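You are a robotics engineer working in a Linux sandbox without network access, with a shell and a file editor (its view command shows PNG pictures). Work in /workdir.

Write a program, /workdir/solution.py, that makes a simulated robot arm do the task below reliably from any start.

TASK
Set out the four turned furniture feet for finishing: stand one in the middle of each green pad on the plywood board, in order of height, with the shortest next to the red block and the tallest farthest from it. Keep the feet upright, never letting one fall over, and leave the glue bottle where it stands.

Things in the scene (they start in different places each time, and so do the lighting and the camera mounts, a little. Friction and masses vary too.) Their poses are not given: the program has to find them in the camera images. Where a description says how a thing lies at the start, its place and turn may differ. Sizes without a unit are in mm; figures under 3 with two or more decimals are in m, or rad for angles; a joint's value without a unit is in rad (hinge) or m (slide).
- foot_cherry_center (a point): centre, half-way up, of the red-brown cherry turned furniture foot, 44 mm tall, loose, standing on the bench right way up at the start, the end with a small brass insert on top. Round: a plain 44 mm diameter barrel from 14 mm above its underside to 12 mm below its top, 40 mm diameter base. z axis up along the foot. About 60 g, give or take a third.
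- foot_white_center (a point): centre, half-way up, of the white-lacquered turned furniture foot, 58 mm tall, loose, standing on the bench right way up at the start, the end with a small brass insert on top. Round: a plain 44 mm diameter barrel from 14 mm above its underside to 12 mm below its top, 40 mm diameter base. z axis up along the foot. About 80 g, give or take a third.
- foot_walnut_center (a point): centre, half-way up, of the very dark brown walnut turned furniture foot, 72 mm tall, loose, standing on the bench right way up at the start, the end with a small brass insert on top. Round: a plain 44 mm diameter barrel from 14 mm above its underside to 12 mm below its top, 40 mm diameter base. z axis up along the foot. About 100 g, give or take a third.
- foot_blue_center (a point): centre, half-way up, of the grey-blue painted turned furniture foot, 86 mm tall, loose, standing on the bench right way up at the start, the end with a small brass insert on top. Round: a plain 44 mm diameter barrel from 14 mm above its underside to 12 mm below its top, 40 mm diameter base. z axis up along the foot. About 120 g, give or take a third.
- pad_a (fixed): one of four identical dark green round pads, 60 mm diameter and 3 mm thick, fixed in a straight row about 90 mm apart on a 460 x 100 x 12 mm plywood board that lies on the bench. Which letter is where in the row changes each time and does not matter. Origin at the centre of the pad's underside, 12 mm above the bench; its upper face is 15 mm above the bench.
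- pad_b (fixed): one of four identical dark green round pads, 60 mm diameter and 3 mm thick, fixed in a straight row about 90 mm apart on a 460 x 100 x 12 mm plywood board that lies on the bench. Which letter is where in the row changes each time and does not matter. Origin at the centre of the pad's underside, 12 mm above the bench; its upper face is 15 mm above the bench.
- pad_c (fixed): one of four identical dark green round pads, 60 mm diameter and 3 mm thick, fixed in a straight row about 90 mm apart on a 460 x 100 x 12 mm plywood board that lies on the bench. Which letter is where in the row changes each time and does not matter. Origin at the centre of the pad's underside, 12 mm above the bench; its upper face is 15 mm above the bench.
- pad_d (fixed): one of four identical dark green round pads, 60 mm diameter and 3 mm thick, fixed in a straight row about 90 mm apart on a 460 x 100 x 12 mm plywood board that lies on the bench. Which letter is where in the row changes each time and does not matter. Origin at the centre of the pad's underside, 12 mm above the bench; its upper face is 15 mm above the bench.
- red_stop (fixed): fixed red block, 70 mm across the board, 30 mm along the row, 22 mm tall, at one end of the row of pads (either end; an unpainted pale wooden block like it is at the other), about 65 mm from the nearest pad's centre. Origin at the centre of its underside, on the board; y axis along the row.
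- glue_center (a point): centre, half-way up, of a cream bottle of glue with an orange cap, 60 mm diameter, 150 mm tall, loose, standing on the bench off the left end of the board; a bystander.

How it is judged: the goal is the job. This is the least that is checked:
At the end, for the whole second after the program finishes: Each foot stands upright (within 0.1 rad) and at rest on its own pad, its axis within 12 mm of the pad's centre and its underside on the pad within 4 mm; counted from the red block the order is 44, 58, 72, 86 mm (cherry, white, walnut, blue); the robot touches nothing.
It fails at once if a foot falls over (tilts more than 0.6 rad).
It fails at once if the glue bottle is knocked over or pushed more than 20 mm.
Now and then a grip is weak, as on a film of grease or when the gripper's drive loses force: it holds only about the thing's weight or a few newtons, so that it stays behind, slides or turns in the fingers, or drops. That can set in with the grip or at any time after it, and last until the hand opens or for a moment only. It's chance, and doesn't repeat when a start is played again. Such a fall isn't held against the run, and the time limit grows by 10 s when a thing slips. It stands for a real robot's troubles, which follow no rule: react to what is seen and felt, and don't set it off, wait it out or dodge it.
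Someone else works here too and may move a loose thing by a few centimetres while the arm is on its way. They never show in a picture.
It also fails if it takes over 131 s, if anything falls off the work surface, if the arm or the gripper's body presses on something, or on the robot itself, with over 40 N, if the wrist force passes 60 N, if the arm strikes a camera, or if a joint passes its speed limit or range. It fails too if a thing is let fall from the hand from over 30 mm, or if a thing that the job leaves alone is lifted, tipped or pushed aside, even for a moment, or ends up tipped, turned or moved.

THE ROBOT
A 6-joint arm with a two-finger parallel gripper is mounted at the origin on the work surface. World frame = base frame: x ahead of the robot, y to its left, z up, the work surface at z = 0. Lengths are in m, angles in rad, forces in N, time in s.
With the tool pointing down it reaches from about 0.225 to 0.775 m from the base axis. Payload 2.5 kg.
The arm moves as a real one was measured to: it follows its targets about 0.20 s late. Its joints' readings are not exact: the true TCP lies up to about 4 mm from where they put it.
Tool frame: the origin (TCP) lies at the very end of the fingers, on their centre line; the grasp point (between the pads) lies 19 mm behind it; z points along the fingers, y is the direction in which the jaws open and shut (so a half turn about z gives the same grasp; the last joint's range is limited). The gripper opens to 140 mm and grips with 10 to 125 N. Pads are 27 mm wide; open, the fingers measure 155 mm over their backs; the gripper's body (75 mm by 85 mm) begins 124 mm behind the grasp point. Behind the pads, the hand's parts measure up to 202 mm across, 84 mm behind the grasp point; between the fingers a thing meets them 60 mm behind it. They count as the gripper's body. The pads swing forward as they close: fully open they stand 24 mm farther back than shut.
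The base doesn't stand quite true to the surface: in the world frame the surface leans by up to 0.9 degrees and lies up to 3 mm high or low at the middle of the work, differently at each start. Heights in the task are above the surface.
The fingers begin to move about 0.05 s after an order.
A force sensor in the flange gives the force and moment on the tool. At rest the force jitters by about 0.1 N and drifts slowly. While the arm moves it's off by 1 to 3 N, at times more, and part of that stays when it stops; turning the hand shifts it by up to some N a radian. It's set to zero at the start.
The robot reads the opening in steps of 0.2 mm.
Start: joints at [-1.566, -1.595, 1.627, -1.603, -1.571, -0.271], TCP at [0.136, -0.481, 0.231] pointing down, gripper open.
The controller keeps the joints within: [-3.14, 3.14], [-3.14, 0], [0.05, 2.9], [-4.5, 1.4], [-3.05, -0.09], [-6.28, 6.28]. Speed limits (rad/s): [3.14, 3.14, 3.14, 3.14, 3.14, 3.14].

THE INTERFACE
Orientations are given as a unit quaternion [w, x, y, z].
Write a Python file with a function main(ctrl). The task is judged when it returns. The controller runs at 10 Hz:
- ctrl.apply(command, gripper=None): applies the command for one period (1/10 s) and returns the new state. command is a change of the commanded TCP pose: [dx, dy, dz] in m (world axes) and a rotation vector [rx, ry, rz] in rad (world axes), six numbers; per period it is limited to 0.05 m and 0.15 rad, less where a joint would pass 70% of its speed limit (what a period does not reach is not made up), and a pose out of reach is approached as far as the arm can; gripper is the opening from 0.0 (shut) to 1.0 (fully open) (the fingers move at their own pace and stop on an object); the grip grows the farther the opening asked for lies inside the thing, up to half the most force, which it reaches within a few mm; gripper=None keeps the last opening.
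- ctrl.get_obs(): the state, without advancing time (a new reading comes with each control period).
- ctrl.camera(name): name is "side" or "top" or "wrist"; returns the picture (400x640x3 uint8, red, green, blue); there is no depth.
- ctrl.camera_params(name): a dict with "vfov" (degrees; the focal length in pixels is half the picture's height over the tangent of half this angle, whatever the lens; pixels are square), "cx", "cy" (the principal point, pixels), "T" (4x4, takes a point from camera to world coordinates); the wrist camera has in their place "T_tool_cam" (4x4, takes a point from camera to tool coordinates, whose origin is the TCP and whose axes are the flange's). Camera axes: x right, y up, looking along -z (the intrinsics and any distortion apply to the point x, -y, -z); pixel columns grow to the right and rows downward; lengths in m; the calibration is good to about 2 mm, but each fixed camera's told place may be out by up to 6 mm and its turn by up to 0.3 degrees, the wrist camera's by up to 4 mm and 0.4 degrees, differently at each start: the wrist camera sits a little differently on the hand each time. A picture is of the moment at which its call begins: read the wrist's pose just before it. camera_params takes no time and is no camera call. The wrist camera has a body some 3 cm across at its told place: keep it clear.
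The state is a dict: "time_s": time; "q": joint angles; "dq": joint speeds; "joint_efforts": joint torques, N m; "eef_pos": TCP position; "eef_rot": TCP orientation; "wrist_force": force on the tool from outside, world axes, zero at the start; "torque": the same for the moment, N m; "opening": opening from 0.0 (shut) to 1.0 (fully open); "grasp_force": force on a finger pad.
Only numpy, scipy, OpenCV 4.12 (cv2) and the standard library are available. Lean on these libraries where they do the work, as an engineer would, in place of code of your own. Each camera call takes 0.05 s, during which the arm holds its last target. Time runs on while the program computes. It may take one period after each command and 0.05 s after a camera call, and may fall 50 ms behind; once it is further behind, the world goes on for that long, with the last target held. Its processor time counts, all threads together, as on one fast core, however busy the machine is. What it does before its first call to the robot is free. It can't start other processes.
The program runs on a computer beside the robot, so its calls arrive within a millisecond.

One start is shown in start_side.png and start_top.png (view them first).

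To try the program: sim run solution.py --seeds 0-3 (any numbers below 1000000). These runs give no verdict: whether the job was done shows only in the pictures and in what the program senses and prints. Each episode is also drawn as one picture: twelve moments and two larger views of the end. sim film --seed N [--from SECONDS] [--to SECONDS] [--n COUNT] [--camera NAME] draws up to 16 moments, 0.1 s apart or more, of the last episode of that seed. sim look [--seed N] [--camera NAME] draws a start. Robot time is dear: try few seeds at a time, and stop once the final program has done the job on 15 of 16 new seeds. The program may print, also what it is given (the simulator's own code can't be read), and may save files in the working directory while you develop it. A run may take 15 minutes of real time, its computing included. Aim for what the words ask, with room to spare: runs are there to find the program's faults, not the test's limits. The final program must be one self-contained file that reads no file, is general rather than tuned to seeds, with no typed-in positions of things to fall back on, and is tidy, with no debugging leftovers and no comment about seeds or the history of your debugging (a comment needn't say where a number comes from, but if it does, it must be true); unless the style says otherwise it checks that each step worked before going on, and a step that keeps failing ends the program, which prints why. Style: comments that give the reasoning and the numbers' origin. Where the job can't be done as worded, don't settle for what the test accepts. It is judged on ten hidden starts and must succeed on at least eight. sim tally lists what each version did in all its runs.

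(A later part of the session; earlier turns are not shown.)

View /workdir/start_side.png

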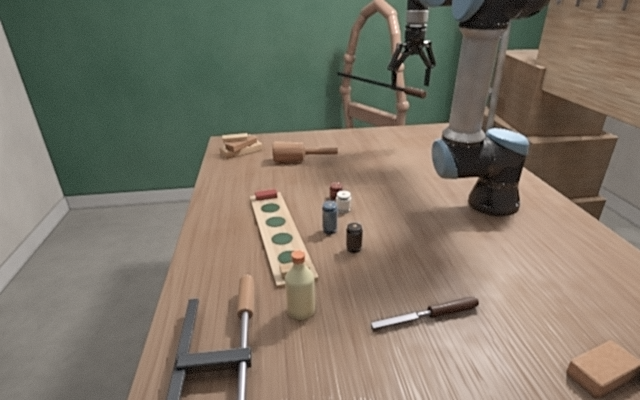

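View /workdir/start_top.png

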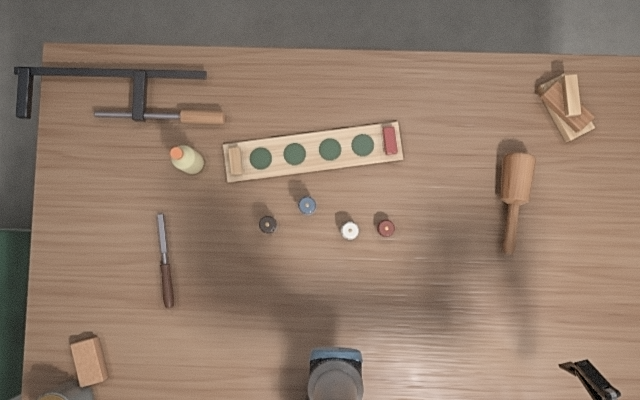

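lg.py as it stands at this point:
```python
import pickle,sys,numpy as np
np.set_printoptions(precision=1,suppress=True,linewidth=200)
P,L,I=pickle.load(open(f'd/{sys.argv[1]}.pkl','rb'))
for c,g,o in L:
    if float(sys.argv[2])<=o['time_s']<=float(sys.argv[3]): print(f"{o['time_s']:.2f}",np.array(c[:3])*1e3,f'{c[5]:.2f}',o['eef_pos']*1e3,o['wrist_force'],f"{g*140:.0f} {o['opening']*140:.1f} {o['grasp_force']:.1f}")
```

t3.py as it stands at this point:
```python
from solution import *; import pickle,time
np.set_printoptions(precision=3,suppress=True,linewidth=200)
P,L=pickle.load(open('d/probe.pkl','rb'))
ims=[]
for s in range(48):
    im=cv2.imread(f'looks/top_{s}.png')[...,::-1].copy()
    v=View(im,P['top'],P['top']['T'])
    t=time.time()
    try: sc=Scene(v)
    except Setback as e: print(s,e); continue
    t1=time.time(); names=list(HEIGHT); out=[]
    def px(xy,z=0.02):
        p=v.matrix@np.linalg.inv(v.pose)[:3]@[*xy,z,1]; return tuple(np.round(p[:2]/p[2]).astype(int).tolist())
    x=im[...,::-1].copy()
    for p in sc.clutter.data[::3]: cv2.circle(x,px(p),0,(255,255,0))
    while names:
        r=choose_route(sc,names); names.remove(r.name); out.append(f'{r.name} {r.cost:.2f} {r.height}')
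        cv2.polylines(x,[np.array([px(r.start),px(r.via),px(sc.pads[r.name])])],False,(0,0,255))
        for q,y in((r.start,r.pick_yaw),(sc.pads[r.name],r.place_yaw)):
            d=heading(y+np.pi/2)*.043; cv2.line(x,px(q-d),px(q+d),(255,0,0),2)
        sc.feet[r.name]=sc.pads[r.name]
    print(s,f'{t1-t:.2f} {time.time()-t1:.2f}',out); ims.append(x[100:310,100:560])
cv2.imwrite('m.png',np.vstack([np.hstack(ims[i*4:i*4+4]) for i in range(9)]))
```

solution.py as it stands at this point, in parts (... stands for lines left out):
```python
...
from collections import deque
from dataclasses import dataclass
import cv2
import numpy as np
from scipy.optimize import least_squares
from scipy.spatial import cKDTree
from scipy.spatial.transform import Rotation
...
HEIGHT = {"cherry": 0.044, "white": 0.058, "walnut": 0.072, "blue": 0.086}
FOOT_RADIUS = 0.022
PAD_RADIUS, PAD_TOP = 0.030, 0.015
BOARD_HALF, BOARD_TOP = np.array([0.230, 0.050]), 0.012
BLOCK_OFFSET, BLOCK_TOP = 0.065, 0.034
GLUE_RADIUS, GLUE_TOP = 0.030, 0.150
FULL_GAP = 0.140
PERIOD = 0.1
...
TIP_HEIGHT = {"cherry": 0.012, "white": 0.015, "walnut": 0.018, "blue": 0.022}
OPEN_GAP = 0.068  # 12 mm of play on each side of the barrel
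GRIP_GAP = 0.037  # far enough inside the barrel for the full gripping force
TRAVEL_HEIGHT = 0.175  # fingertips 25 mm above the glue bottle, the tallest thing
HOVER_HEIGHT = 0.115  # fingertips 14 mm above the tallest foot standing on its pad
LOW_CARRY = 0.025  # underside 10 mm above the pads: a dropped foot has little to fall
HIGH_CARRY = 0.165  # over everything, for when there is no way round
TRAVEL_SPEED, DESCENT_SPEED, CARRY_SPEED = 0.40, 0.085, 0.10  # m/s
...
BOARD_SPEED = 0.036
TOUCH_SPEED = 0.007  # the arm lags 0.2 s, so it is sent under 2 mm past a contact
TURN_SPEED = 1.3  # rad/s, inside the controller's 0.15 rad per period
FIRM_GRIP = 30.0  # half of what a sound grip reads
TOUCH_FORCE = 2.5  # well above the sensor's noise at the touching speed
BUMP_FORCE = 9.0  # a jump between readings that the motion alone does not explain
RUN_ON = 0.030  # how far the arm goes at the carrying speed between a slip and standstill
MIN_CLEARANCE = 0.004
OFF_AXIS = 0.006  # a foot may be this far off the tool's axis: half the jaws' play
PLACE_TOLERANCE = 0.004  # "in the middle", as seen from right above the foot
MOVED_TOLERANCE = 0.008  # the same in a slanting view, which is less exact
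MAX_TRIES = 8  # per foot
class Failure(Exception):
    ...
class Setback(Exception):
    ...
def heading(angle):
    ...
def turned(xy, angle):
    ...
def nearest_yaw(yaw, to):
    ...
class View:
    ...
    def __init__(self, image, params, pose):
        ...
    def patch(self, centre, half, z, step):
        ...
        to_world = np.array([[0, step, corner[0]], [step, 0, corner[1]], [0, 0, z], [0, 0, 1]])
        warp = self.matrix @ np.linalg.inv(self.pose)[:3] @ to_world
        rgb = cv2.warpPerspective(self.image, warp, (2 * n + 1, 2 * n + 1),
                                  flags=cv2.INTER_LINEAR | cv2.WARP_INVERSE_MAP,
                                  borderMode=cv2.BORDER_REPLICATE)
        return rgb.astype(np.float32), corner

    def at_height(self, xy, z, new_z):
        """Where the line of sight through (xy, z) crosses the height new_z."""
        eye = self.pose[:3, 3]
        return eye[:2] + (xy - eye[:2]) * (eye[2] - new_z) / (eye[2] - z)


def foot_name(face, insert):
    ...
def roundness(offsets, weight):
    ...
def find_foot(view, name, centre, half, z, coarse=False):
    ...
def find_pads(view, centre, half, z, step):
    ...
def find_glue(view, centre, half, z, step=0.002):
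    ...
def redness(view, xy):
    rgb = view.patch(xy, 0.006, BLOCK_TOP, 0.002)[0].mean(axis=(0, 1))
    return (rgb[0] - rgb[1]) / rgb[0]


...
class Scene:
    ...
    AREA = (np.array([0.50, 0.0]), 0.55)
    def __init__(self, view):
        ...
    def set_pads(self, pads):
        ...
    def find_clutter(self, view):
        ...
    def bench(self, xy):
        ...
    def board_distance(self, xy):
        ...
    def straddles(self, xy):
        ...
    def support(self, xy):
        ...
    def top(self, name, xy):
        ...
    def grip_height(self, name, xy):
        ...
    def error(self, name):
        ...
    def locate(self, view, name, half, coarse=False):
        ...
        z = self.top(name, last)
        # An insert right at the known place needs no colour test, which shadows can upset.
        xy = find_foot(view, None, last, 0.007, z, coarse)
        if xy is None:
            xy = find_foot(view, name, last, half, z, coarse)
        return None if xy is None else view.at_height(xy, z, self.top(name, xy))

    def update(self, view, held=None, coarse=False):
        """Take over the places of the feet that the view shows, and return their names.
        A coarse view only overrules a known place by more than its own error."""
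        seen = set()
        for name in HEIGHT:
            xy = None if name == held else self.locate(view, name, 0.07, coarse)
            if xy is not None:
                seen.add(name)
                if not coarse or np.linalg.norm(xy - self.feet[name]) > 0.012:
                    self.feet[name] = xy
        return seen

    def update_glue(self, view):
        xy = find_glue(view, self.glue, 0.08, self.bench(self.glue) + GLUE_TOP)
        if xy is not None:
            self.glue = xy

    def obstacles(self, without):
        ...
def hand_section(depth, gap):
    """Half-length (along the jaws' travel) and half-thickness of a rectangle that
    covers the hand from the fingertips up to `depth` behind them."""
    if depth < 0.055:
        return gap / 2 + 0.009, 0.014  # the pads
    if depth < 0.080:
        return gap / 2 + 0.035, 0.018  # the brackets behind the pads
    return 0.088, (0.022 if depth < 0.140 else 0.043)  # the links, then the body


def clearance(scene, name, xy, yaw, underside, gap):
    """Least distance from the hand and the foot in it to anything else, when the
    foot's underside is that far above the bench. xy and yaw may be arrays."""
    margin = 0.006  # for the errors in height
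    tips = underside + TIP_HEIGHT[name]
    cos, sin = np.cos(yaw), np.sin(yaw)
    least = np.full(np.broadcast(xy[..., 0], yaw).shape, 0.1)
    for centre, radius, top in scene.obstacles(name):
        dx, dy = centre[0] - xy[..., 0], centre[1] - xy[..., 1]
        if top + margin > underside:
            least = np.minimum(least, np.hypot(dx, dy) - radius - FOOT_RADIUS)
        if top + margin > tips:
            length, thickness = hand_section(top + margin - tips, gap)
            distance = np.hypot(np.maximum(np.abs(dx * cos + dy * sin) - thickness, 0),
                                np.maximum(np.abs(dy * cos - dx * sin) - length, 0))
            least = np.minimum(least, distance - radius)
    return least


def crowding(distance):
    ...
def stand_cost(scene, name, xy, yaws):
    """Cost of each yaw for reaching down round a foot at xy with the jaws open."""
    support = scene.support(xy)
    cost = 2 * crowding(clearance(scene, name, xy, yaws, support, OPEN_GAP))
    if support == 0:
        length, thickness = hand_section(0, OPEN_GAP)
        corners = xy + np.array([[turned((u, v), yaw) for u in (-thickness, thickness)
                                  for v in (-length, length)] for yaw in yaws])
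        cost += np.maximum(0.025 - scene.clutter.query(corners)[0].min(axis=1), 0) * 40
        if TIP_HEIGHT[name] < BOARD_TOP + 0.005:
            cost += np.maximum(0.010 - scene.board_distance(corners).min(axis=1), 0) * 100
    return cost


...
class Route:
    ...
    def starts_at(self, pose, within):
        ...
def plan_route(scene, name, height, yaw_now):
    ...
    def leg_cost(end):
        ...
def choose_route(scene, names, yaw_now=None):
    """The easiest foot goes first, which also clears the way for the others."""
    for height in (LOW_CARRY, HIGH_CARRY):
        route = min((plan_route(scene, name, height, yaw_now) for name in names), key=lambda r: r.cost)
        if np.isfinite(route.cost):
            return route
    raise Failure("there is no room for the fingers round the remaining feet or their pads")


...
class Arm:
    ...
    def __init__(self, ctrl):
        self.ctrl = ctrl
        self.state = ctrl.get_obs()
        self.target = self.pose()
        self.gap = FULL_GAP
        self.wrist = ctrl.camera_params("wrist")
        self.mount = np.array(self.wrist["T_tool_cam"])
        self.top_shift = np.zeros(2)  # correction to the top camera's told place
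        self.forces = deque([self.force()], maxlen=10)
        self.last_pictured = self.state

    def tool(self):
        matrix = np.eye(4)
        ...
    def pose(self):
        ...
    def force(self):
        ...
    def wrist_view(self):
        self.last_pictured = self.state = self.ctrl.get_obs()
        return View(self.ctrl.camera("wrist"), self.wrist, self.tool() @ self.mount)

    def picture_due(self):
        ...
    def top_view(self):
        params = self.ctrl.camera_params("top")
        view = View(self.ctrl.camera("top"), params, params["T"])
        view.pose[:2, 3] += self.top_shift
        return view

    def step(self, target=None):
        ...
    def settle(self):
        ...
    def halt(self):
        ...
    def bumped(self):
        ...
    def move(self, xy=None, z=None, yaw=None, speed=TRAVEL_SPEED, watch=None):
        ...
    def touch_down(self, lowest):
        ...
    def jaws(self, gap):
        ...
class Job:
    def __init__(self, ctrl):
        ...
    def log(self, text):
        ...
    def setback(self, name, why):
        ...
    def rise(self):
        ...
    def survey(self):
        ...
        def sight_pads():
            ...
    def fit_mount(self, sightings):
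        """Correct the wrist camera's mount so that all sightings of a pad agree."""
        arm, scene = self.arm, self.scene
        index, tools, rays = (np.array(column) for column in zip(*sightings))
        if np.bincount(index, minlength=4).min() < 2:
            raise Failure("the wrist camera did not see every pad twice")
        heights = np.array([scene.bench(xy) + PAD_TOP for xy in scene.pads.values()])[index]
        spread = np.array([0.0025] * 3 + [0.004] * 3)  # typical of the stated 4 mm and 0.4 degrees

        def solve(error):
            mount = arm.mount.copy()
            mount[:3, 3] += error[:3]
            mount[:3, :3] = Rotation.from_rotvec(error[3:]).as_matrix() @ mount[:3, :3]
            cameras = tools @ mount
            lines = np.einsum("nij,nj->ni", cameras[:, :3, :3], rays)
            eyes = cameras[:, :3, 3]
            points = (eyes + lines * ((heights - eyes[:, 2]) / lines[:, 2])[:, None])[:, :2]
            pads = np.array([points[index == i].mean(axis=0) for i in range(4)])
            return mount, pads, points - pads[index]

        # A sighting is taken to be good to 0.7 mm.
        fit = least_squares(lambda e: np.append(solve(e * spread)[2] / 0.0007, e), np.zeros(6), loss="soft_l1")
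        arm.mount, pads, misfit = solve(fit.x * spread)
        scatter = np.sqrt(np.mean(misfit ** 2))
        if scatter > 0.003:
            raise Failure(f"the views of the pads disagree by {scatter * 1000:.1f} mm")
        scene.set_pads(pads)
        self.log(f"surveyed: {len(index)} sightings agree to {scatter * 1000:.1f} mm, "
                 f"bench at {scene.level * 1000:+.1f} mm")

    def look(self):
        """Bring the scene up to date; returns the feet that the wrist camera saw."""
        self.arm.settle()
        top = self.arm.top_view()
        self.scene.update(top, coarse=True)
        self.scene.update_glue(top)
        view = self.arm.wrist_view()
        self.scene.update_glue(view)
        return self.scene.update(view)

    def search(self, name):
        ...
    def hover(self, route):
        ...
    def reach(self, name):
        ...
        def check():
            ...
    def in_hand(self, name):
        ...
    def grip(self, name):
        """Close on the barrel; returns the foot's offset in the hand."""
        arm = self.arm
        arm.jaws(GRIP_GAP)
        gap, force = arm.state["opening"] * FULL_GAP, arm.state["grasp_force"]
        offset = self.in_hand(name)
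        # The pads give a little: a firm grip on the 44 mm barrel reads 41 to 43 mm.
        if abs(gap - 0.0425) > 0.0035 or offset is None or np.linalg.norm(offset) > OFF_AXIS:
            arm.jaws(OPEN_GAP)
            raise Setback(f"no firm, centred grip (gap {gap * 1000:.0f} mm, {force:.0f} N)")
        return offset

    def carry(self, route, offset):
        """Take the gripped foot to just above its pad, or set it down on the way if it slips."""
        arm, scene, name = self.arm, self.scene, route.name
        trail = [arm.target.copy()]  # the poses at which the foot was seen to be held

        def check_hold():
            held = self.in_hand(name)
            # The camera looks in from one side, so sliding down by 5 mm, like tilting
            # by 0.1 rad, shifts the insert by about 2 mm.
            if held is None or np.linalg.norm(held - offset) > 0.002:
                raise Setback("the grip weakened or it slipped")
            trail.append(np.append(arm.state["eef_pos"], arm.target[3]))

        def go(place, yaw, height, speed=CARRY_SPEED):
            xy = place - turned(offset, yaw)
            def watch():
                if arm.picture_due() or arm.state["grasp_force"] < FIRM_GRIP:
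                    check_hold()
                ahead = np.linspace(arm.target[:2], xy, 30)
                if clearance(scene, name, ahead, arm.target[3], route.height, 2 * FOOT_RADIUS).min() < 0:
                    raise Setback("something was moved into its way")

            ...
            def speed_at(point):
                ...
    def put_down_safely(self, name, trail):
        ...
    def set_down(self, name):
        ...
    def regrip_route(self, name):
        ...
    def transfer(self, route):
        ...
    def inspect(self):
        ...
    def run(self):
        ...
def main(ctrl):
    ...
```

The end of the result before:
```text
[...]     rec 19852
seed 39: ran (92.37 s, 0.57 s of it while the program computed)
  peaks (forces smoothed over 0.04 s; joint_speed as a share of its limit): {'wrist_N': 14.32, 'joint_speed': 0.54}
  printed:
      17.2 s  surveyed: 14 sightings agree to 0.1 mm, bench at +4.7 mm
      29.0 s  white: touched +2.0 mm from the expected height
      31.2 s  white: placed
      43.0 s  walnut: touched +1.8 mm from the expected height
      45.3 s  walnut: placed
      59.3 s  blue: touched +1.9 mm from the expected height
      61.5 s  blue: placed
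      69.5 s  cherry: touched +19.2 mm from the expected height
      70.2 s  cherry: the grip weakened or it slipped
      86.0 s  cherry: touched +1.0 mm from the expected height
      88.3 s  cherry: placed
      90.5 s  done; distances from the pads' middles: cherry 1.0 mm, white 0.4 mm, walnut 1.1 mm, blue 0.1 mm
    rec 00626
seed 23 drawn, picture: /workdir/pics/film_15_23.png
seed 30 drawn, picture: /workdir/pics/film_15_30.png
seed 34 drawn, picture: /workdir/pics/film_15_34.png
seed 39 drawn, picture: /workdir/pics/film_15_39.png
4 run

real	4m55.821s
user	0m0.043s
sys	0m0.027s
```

```bash
cd /workdir; cat > gr.py <<'E'
import pickle,sys,numpy as np,cv2
ims=[]
for f in sys.argv[1:]:
    P,L,I=pickle.load(open(f'd/{f}.pkl','rb')); W=[(o,j) for n,o,j in I if n=='wrist']; k=0; last=-9
    for (o,j),(o2,_) in zip(W,W[1:]):
        if o['opening']>.45 and o2['opening']<.35 and o['time_s']-last>5 and o['time_s']>19 and k<4:
            ims.append(cv2.putText(cv2.resize(cv2.imdecode(j,1),(480,300)),f"{f} {o['time_s']:.1f}",(5,20),0,0.7,(0,255,255),2));k+=1;last=o['time_s']
while len(ims)%4: ims.append(ims[0]*0)
cv2.imwrite('m.png',np.vstack([np.hstack(ims[i:i+4]) for i in range(0,len(ims),4)]))
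E
python3 gr.py 27624 67988 19852 00626; python3 lg.py 00626 66 70.5
```

View /workdir/m.png

View /workdir/pics/film_15_34.png

```text
66.05 [0. 0. 0.] 0.00 [ 487.6 -184.9   12.3] [-2.2 -0.8 -0.1] 58 57.9 0.0
66.15 [0. 0. 0.] 0.00 [ 487.6 -184.9   12.3] [-2.2 -0.4  0.5] 52 52.7 0.0
66.25 [0. 0. 0.] 0.00 [ 487.6 -184.9   12.3] [-2.4 -0.7  0.1] 47 47.6 0.0
66.35 [0. 0. 0.] 0.00 [ 487.7 -185.    12.4] [-2.6 -0.3  3.7] 42 43.0 16.1
66.45 [0. 0. 0.] 0.00 [ 488.  -185.1   12.8] [-3.1 -0.1  6.5] 37 40.4 61.6
66.55 [0. 0. 0.] 0.00 [ 487.9 -185.1   12.7] [-2.7 -0.3  7.1] 37 40.4 61.6
66.65 [0. 0. 0.] 0.00 [ 488.  -185.1   12.8] [-2.8 -0.3  7. ] 37 40.4 61.7
66.80 [0.  0.  2.1] 0.00 [ 487.9 -185.1   12.8] [-1.7 -1.3  2.4] 37 40.4 61.4
66.90 [0.  0.  4.2] 0.00 [ 487.6 -184.8   13.4] [-2.4 -0.7 -0.7] 37 40.4 61.6
67.05 [0.  0.  6.3] 0.00 [ 487.6 -184.9   17. ] [-2.3 -0.6 -1.4] 37 40.4 61.6
67.15 [0.  0.  6.3] 0.00 [ 487.5 -184.8   20.9] [-2.1 -0.3 -0.9] 37 40.4 61.6
67.30 [0.  0.  4.2] 0.00 [ 487.6 -184.9   27.9] [-2.  -0.8 -0.3] 37 40.4 61.6
67.40 [0.  0.  2.1] 0.00 [ 487.6 -184.9   31.7] [-1.8 -0.8 -0.6] 37 40.4 61.6
67.55 [-1.6  4.5  0.1] 0.00 [ 487.6 -184.6   35.7] [-1.9 -1.1 -0.6] 37 43.6 5.2
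67.65 [ 1.6 -4.3 -1.7] 0.00 [ 487.  -183.1   36.6] [-2.5 -0.1 -0.1] 37 40.6 0.0
67.75 [ 0.  -0.   0.5] 0.00 [ 487.1 -183.4   36.4] [-2.6 -0.2  0.4] 37 37.4 4.0
67.85 [ 0.  -0.   0.5] 0.00 [ 487.4 -184.    36.2] [-2.4 -0.5  0.1] 37 37.4 5.0
67.95 [ 0.  -0.   0.5] 0.00 [ 487.5 -184.4   36.4] [-2.2 -0.6 -0.7] 37 37.4 5.1
68.05 [ 0.  -0.   0.5] 0.00 [ 487.5 -184.6   36.7] [-2.4 -0.5 -0.9] 37 37.4 5.1
68.15 [0. 0. 0.] 0.00 [ 487.5 -184.7   37.2] [-2.3 -0.5 -0.7] 37 37.4 5.1
68.25 [ 0.   0.  -0.7] 0.00 [ 487.6 -184.7   37.5] [-2.1 -0.5 -0.6] 37 37.4 5.1
68.35 [ 0.   0.  -0.7] 0.00 [ 487.6 -184.8   37.3] [-2.4 -0.4  0.3] 37 37.4 5.2
68.45 [ 0.   0.  -0.7] 0.00 [ 487.6 -184.8   36.8] [-2.3 -0.2  0.4] 37 37.4 5.4
68.55 [ 0.   0.  -0.7] 0.00 [ 487.6 -184.7   36.1] [-2.5  0.1  0.3] 37 37.4 5.6
68.65 [ 0.   0.  -0.7] 0.00 [ 487.6 -184.8   35.5] [-2.2 -0.3  0. ] 37 37.4 5.9
68.75 [ 0.   0.  -0.7] 0.00 [ 487.6 -184.7   34.8] [-2.  -0.4  0.2] 37 37.4 6.1
68.85 [ 0.   0.  -0.7] 0.00 [ 487.6 -184.8   34.1] [-2.4 -0.3  0.3] 37 37.4 5.4
68.95 [ 0.   0.  -0.7] 0.00 [ 487.6 -184.8   33.4] [-2.6 -0.3  0.5] 37 37.4 5.1
69.05 [ 0.   0.  -0.7] 0.00 [ 487.6 -184.7   32.7] [-2.2  0.   0.2] 37 37.4 5.1
69.15 [ 0.   0.  -0.7] 0.00 [ 487.7 -184.8   32. ] [-2.1 -0.4  0.4] 37 37.4 5.1
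69.25 [ 0.   0.  -0.7] 0.00 [ 487.7 -184.8   31.4] [-2.8  0.4  7. ] 37 37.6 6.4
69.35 [0.  0.  1.8] 0.00 [ 488.1 -184.8   31.3] [-3.1  1.6 11.4] 37 38.0 6.8
69.45 [0. 0. 0.] 0.00 [ 487.9 -184.8   31.5] [-2.3  0.2  3.7] 37 38.0 2.4
69.55 [0. 0. 0.] 0.00 [ 487.7 -184.8   31.6] [-2.2 -0.6 -0.1] 42 42.0 0.0
69.65 [0. 0. 0.] 0.00 [ 487.6 -184.8   31.7] [-2.2 -0.6 -0.1] 47 47.0 0.0
69.75 [0. 0. 0.] 0.00 [ 487.6 -184.8   31.7] [-2.  -0.6 -0.3] 52 52.1 0.0
69.85 [0. 0. 0.] 0.00 [ 487.6 -184.8   31.7] [-2.1 -0.7 -0.2] 58 57.3 0.0
69.95 [0. 0. 0.] 0.00 [ 487.6 -184.8   31.8] [-2.  -0.9  0. ] 63 62.5 0.0
70.05 [0. 0. 0.] 0.00 [ 487.6 -184.8   31.7] [-2.1 -0.7  0.1] 68 67.7 0.0
70.15 [0. 0. 0.] 0.00 [ 487.6 -184.8   31.7] [-1.9 -0.7 -0.2] 68 68.1 0.0
70.25 [0. 0. 0.] 0.00 [ 487.6 -184.7   31.7] [-2.  -0.7 -0.3] 68 68.1 0.0
70.40 [ 0.1  0.  -1.2] 0.00 [ 487.6 -184.7   31.7] [-2.2 -0.7 -0.1] 68 68.1 0.0
70.50 [ 0.2  0.  -2.4] 0.00 [ 487.7 -184.8   31.1] [-2.1 -0.6  0.3] 68 68.1 0.0
```

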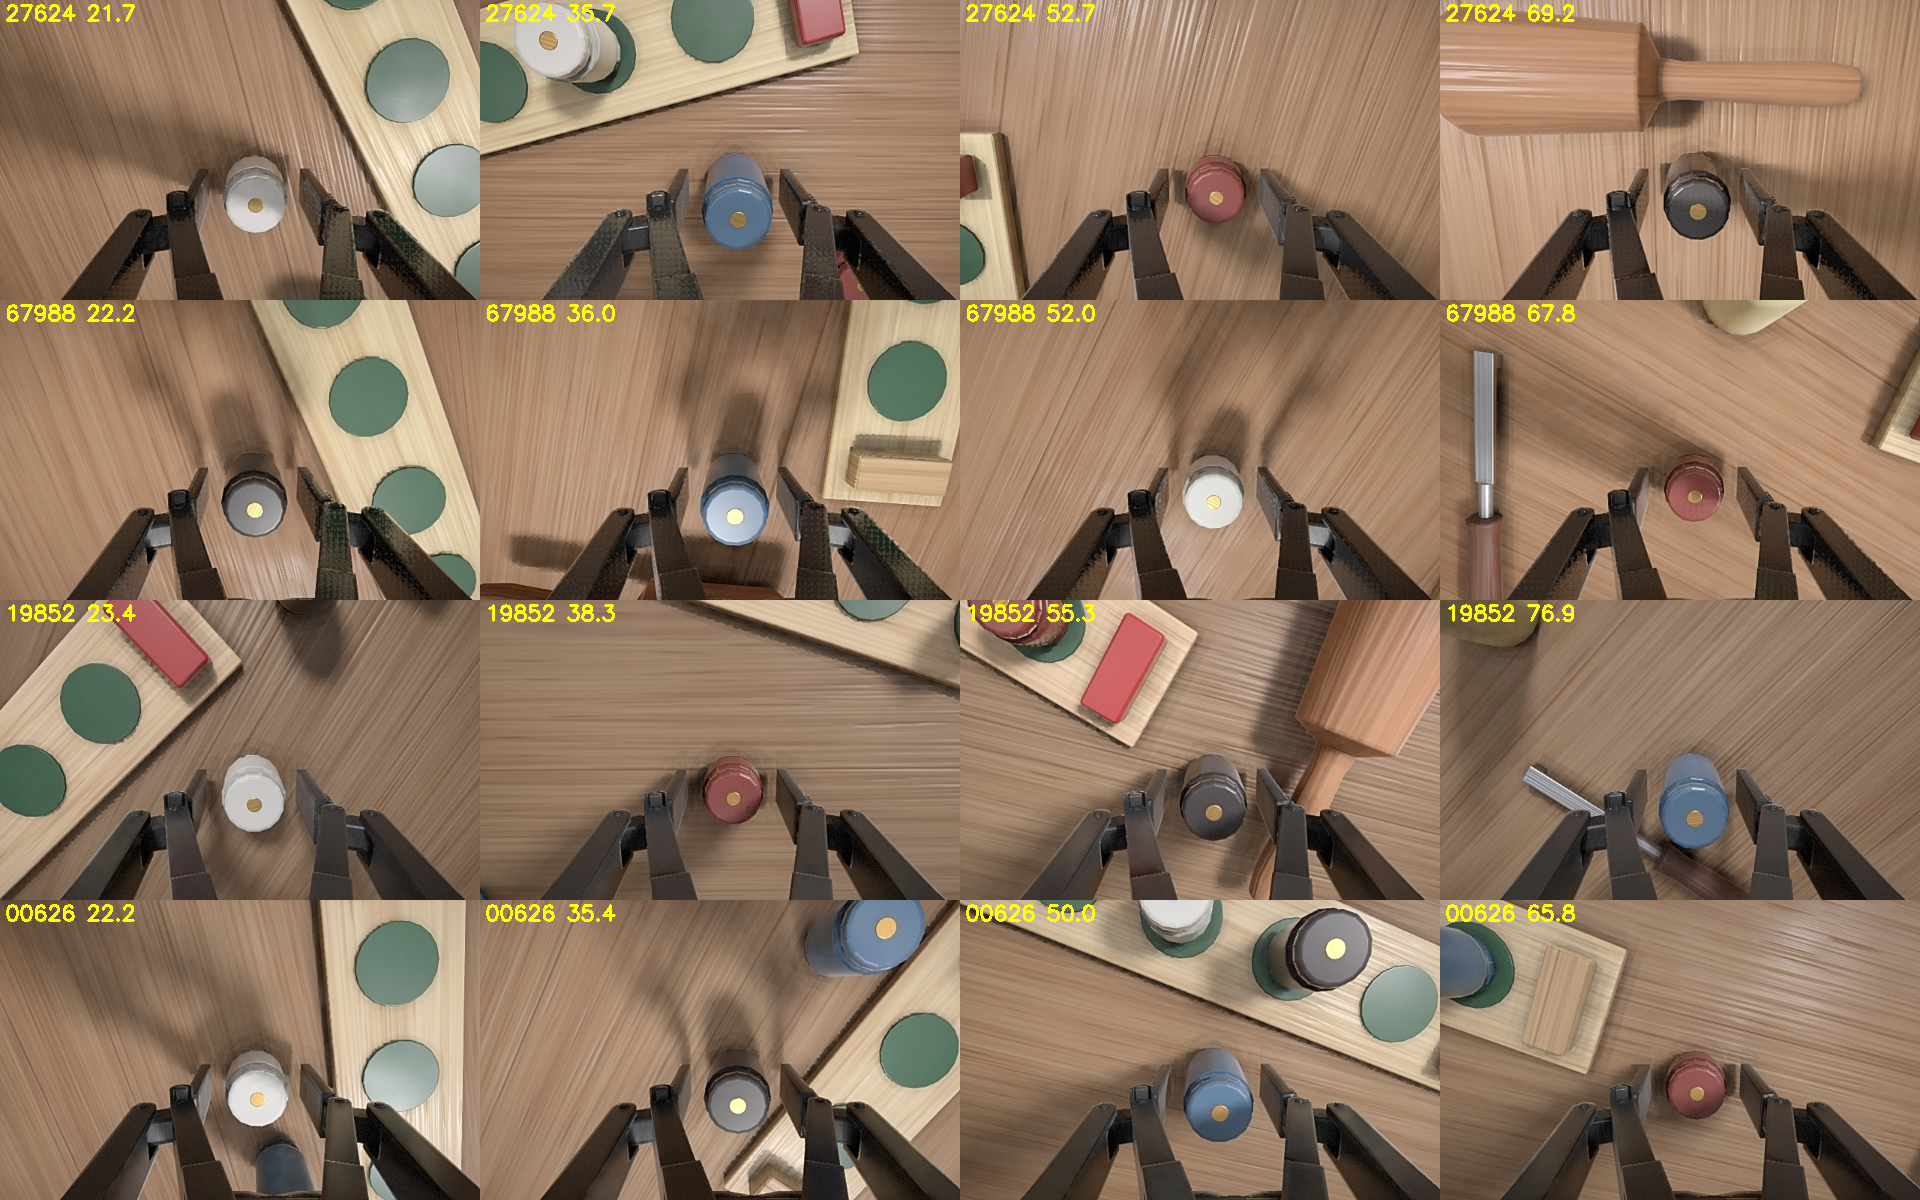

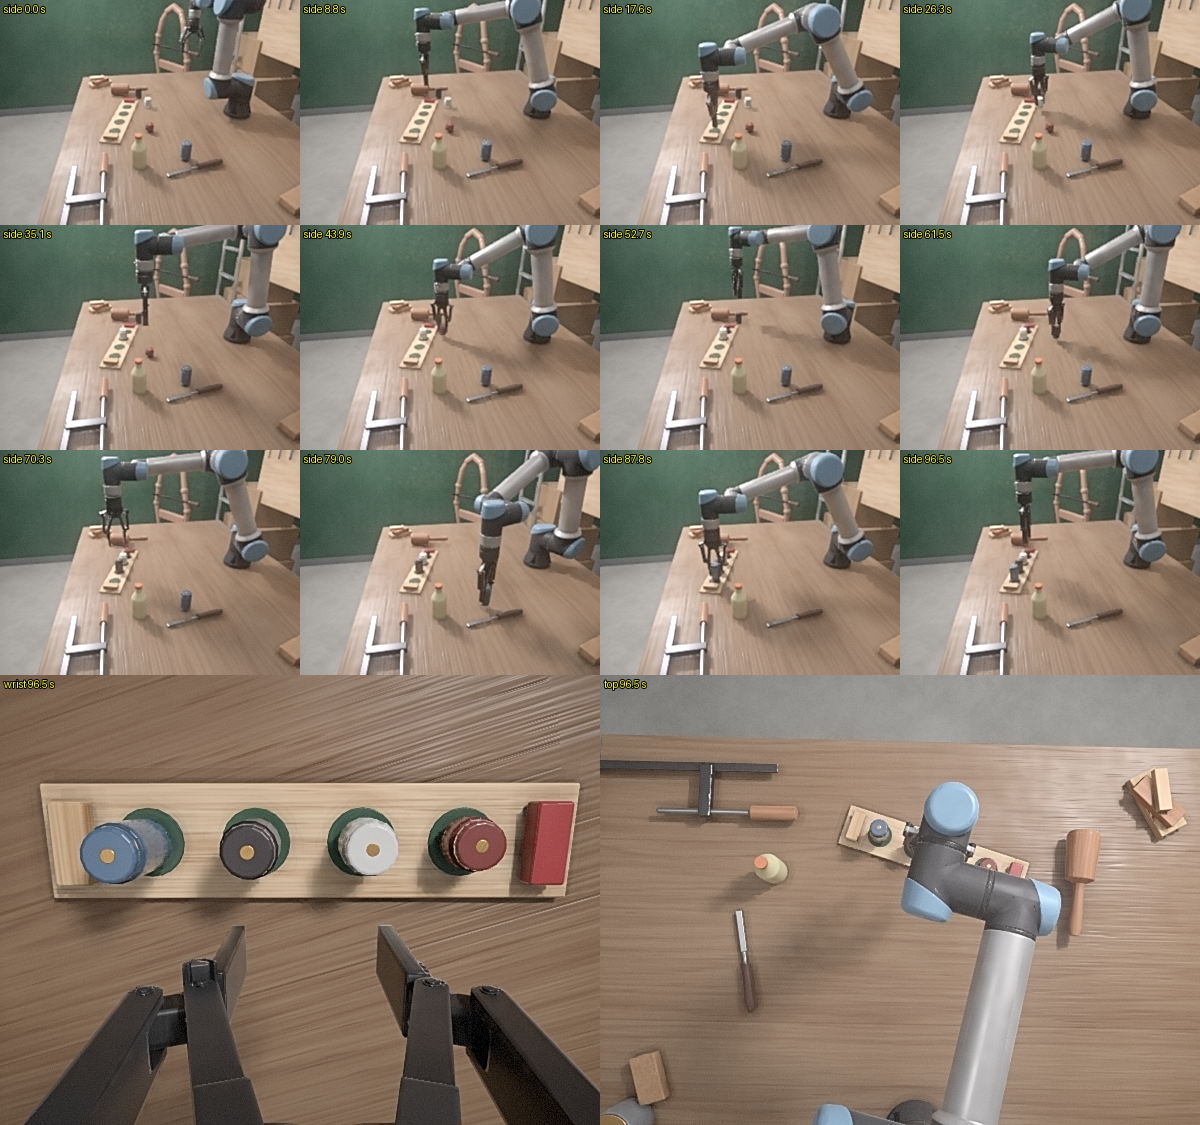

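```bash
cd /workdir; python3 - <<'E'
s=open('solution.py').read()
def rep(a,b):
    global s
    assert s.count(a)==1,a
    s=s.replace(a,b)
a=s.index("    def update(self"); b=s.index("    def update_glue")
s=s[:a]+'''    def update(self, view, held=None):
        """Take over the places of the feet that a wrist view shows, and return their names."""
        seen = set()
        for name in HEIGHT:
            xy = None if name == held else self.locate(view, name, 0.07)
            if xy is not None:
                seen.add(name)
                self.feet[name] = xy
        return seen

    def update_from_top(self, view, held=None):
        """Follow things that someone has moved. The top view is coarse and often shows
        the arm, so it is only believed if a foot is well away from its known place and
        that place is seen to be bare: wood and pads are yellowish, the arm is not."""
        for name, last in self.feet.items():
            xy = None if name == held else self.locate(view, name, 0.07, coarse=True)
            if xy is not None and np.linalg.norm(xy - last) > 0.012:
                behind = last - 0.02 * (xy - last) / np.linalg.norm(xy - last)
                _, green, blue = view.colour(behind, self.top(name, last))
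                if green - blue > 12:
                    self.feet[name] = xy
        self.update_glue(view)

'''+s[b:]
rep('''    def at_height(self''','''    def colour(self, xy, z):
        """Mean colour of a spot about 1 cm across."""
        return self.patch(xy, 0.005, z, 0.0025)[0].mean(axis=(0, 1))

    def at_height(self''')
rep('''    rgb = view.patch(xy, 0.006, BLOCK_TOP, 0.002)[0].mean(axis=(0, 1))
    return (rgb[0] - rgb[1]) / rgb[0]''','''    red, green, _ = view.colour(xy, BLOCK_TOP)
    return (red - green) / red''')
rep('''        top = self.arm.top_view()
        self.scene.update(top, coarse=True)
        self.scene.update_glue(top)
''','''        self.scene.update_from_top(self.arm.top_view())
''')
rep('''                    check_hold()
                ahead =''','''                    check_hold()
                # The fingers hide much of the way ahead from the wrist camera.
                if np.linalg.norm(arm.target[:2] - arm.top_pictured_at) > 0.06:
                    scene.update_from_top(arm.top_view(), held=name)
                ahead =''')
rep('''        view.pose[:2, 3] += self.top_shift
''','''        view.pose[:2, 3] += self.top_shift
        self.top_pictured_at = self.target[:2]
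''')
rep('''        self.last_pictured = self.state

''','''        self.last_pictured = self.state
        self.top_pictured_at = self.target[:2]

''')
rep('''            least = np.minimum(least, np.hypot(dx, dy) - radius - FOOT_RADIUS)
''','''            # A foot that stands right against something may leave, if it comes no closer.
            now = np.linalg.norm(centre - scene.feet[name]) - MIN_CLEARANCE - 0.001
            least = np.minimum(least, np.hypot(dx, dy) - min(radius + FOOT_RADIUS, now))
''')
rep('''    raise Failure("there is no room for the fingers round the remaining feet or their pads")''','''    raise Setback(f"there is no room for the fingers at either end of the way ({', '.join(names)})")''')
rep('''        if np.bincount(index, minlength=4).min() < 2:
            raise Failure("the wrist camera did not see every pad twice")''','''        if len(set(index)) < 4 or len(index) < 8:
            raise Failure("the wrist camera saw too little of the pads")''')
rep('''reads 41 to 43 mm.
        if abs(gap - 0.0425) > 0.0035 or''','''reads 40 to 43 mm.
        if not 0.0385 < gap < 0.046 or''')
rep("cost += np.maximum(0.025 - scene.clutter.query(corners)[0].min(axis=1), 0) * 40","cost += np.maximum(0.025 - scene.clutter.query(corners)[0], 0).sum(axis=1) * 30")
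rep("return 0.088, (0.022 if","return 0.088, (0.020 if")
open('solution.py','w').write(s)
E
cat > t10.py <<'E'
from solution import *; import pickle,sys
np.set_printoptions(precision=3,suppress=True,linewidth=200)
for f in sys.argv[1:]:
  P,L,I=pickle.load(open(f'd/{f}.pkl','rb')); sc=None
  for n,o,j in I:
    im=cv2.imdecode(j,1)[...,::-1].copy()
    T=np.eye(4);T[:3,:3]=Rotation.from_quat(o['eef_rot'],scalar_first=True).as_matrix();T[:3,3]=o['eef_pos']
    v=View(im,P[n],P[n]['T'] if n=='top' else T@P[n]['T_tool_cam'])
    if sc is None:
        sc=Scene(v)
        if f=='19852':
            yaws=np.arange(12)*np.pi/12; print(stand_cost(sc,'walnut',sc.feet['walnut'],yaws), plan_route(sc,'walnut',.025,None))
    old=dict(sc.feet); g=sc.glue
    if n=='top':
        sc.update_from_top(v)
        for k in old:
            if np.linalg.norm(old[k]-sc.feet[k])>.01: print(f,'top jump',round(o['time_s'],1),k,old[k],sc.feet[k])
    else:
        sc.update(v)
        if o['eef_pos'][2]>.15: sc.update_glue(v)
    if np.linalg.norm(g-sc.glue)>.006: print(f,'glue',n,o['time_s'],g,sc.glue)
E
python3 t10.py s5 25963 22383 48412 27624 67988 19852 00626; python3 t3.py | awk '/0.165|not|cannot/'
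```

View /workdir/m.png

```text
25963 top jump 21.0 cherry [ 0.546 -0.304] [ 0.541 -0.292]
25963 top jump 64.8 white [0.68  0.086] [0.67  0.095]
25963 top jump 92.4 cherry [ 0.548 -0.303] [ 0.542 -0.293]
22383 top jump 18.2 cherry [ 0.569 -0.223] [ 0.556 -0.201]
48412 top jump 20.0 cherry [ 0.55  -0.023] [ 0.574 -0.029]
27624 top jump 17.3 cherry [ 0.477 -0.137] [ 0.498 -0.12 ]
27624 glue wrist 17.3083 [0.619 0.413] [0.617 0.419]
27624 glue top 19.1583 [0.617 0.419] [0.619 0.413]
27624 top jump 63.6 white [0.676 0.095] [0.672 0.079]
27624 top jump 65.5 white [0.67  0.091] [0.672 0.079]
[0.701 0.574 0.786 0.812 1.127 1.189 1.209 1.239 1.223 1.202 1.217 0.961] Route(name='walnut', start=array([ 0.539, -0.31 ]), pick_yaw=np.float64(0.2617993877991494), via=array([ 0.494, -0.27 ]), place_yaw=np.float64(2.6179938779914944), height=0.025, cost=np.float64(2.5732209555965055))
```

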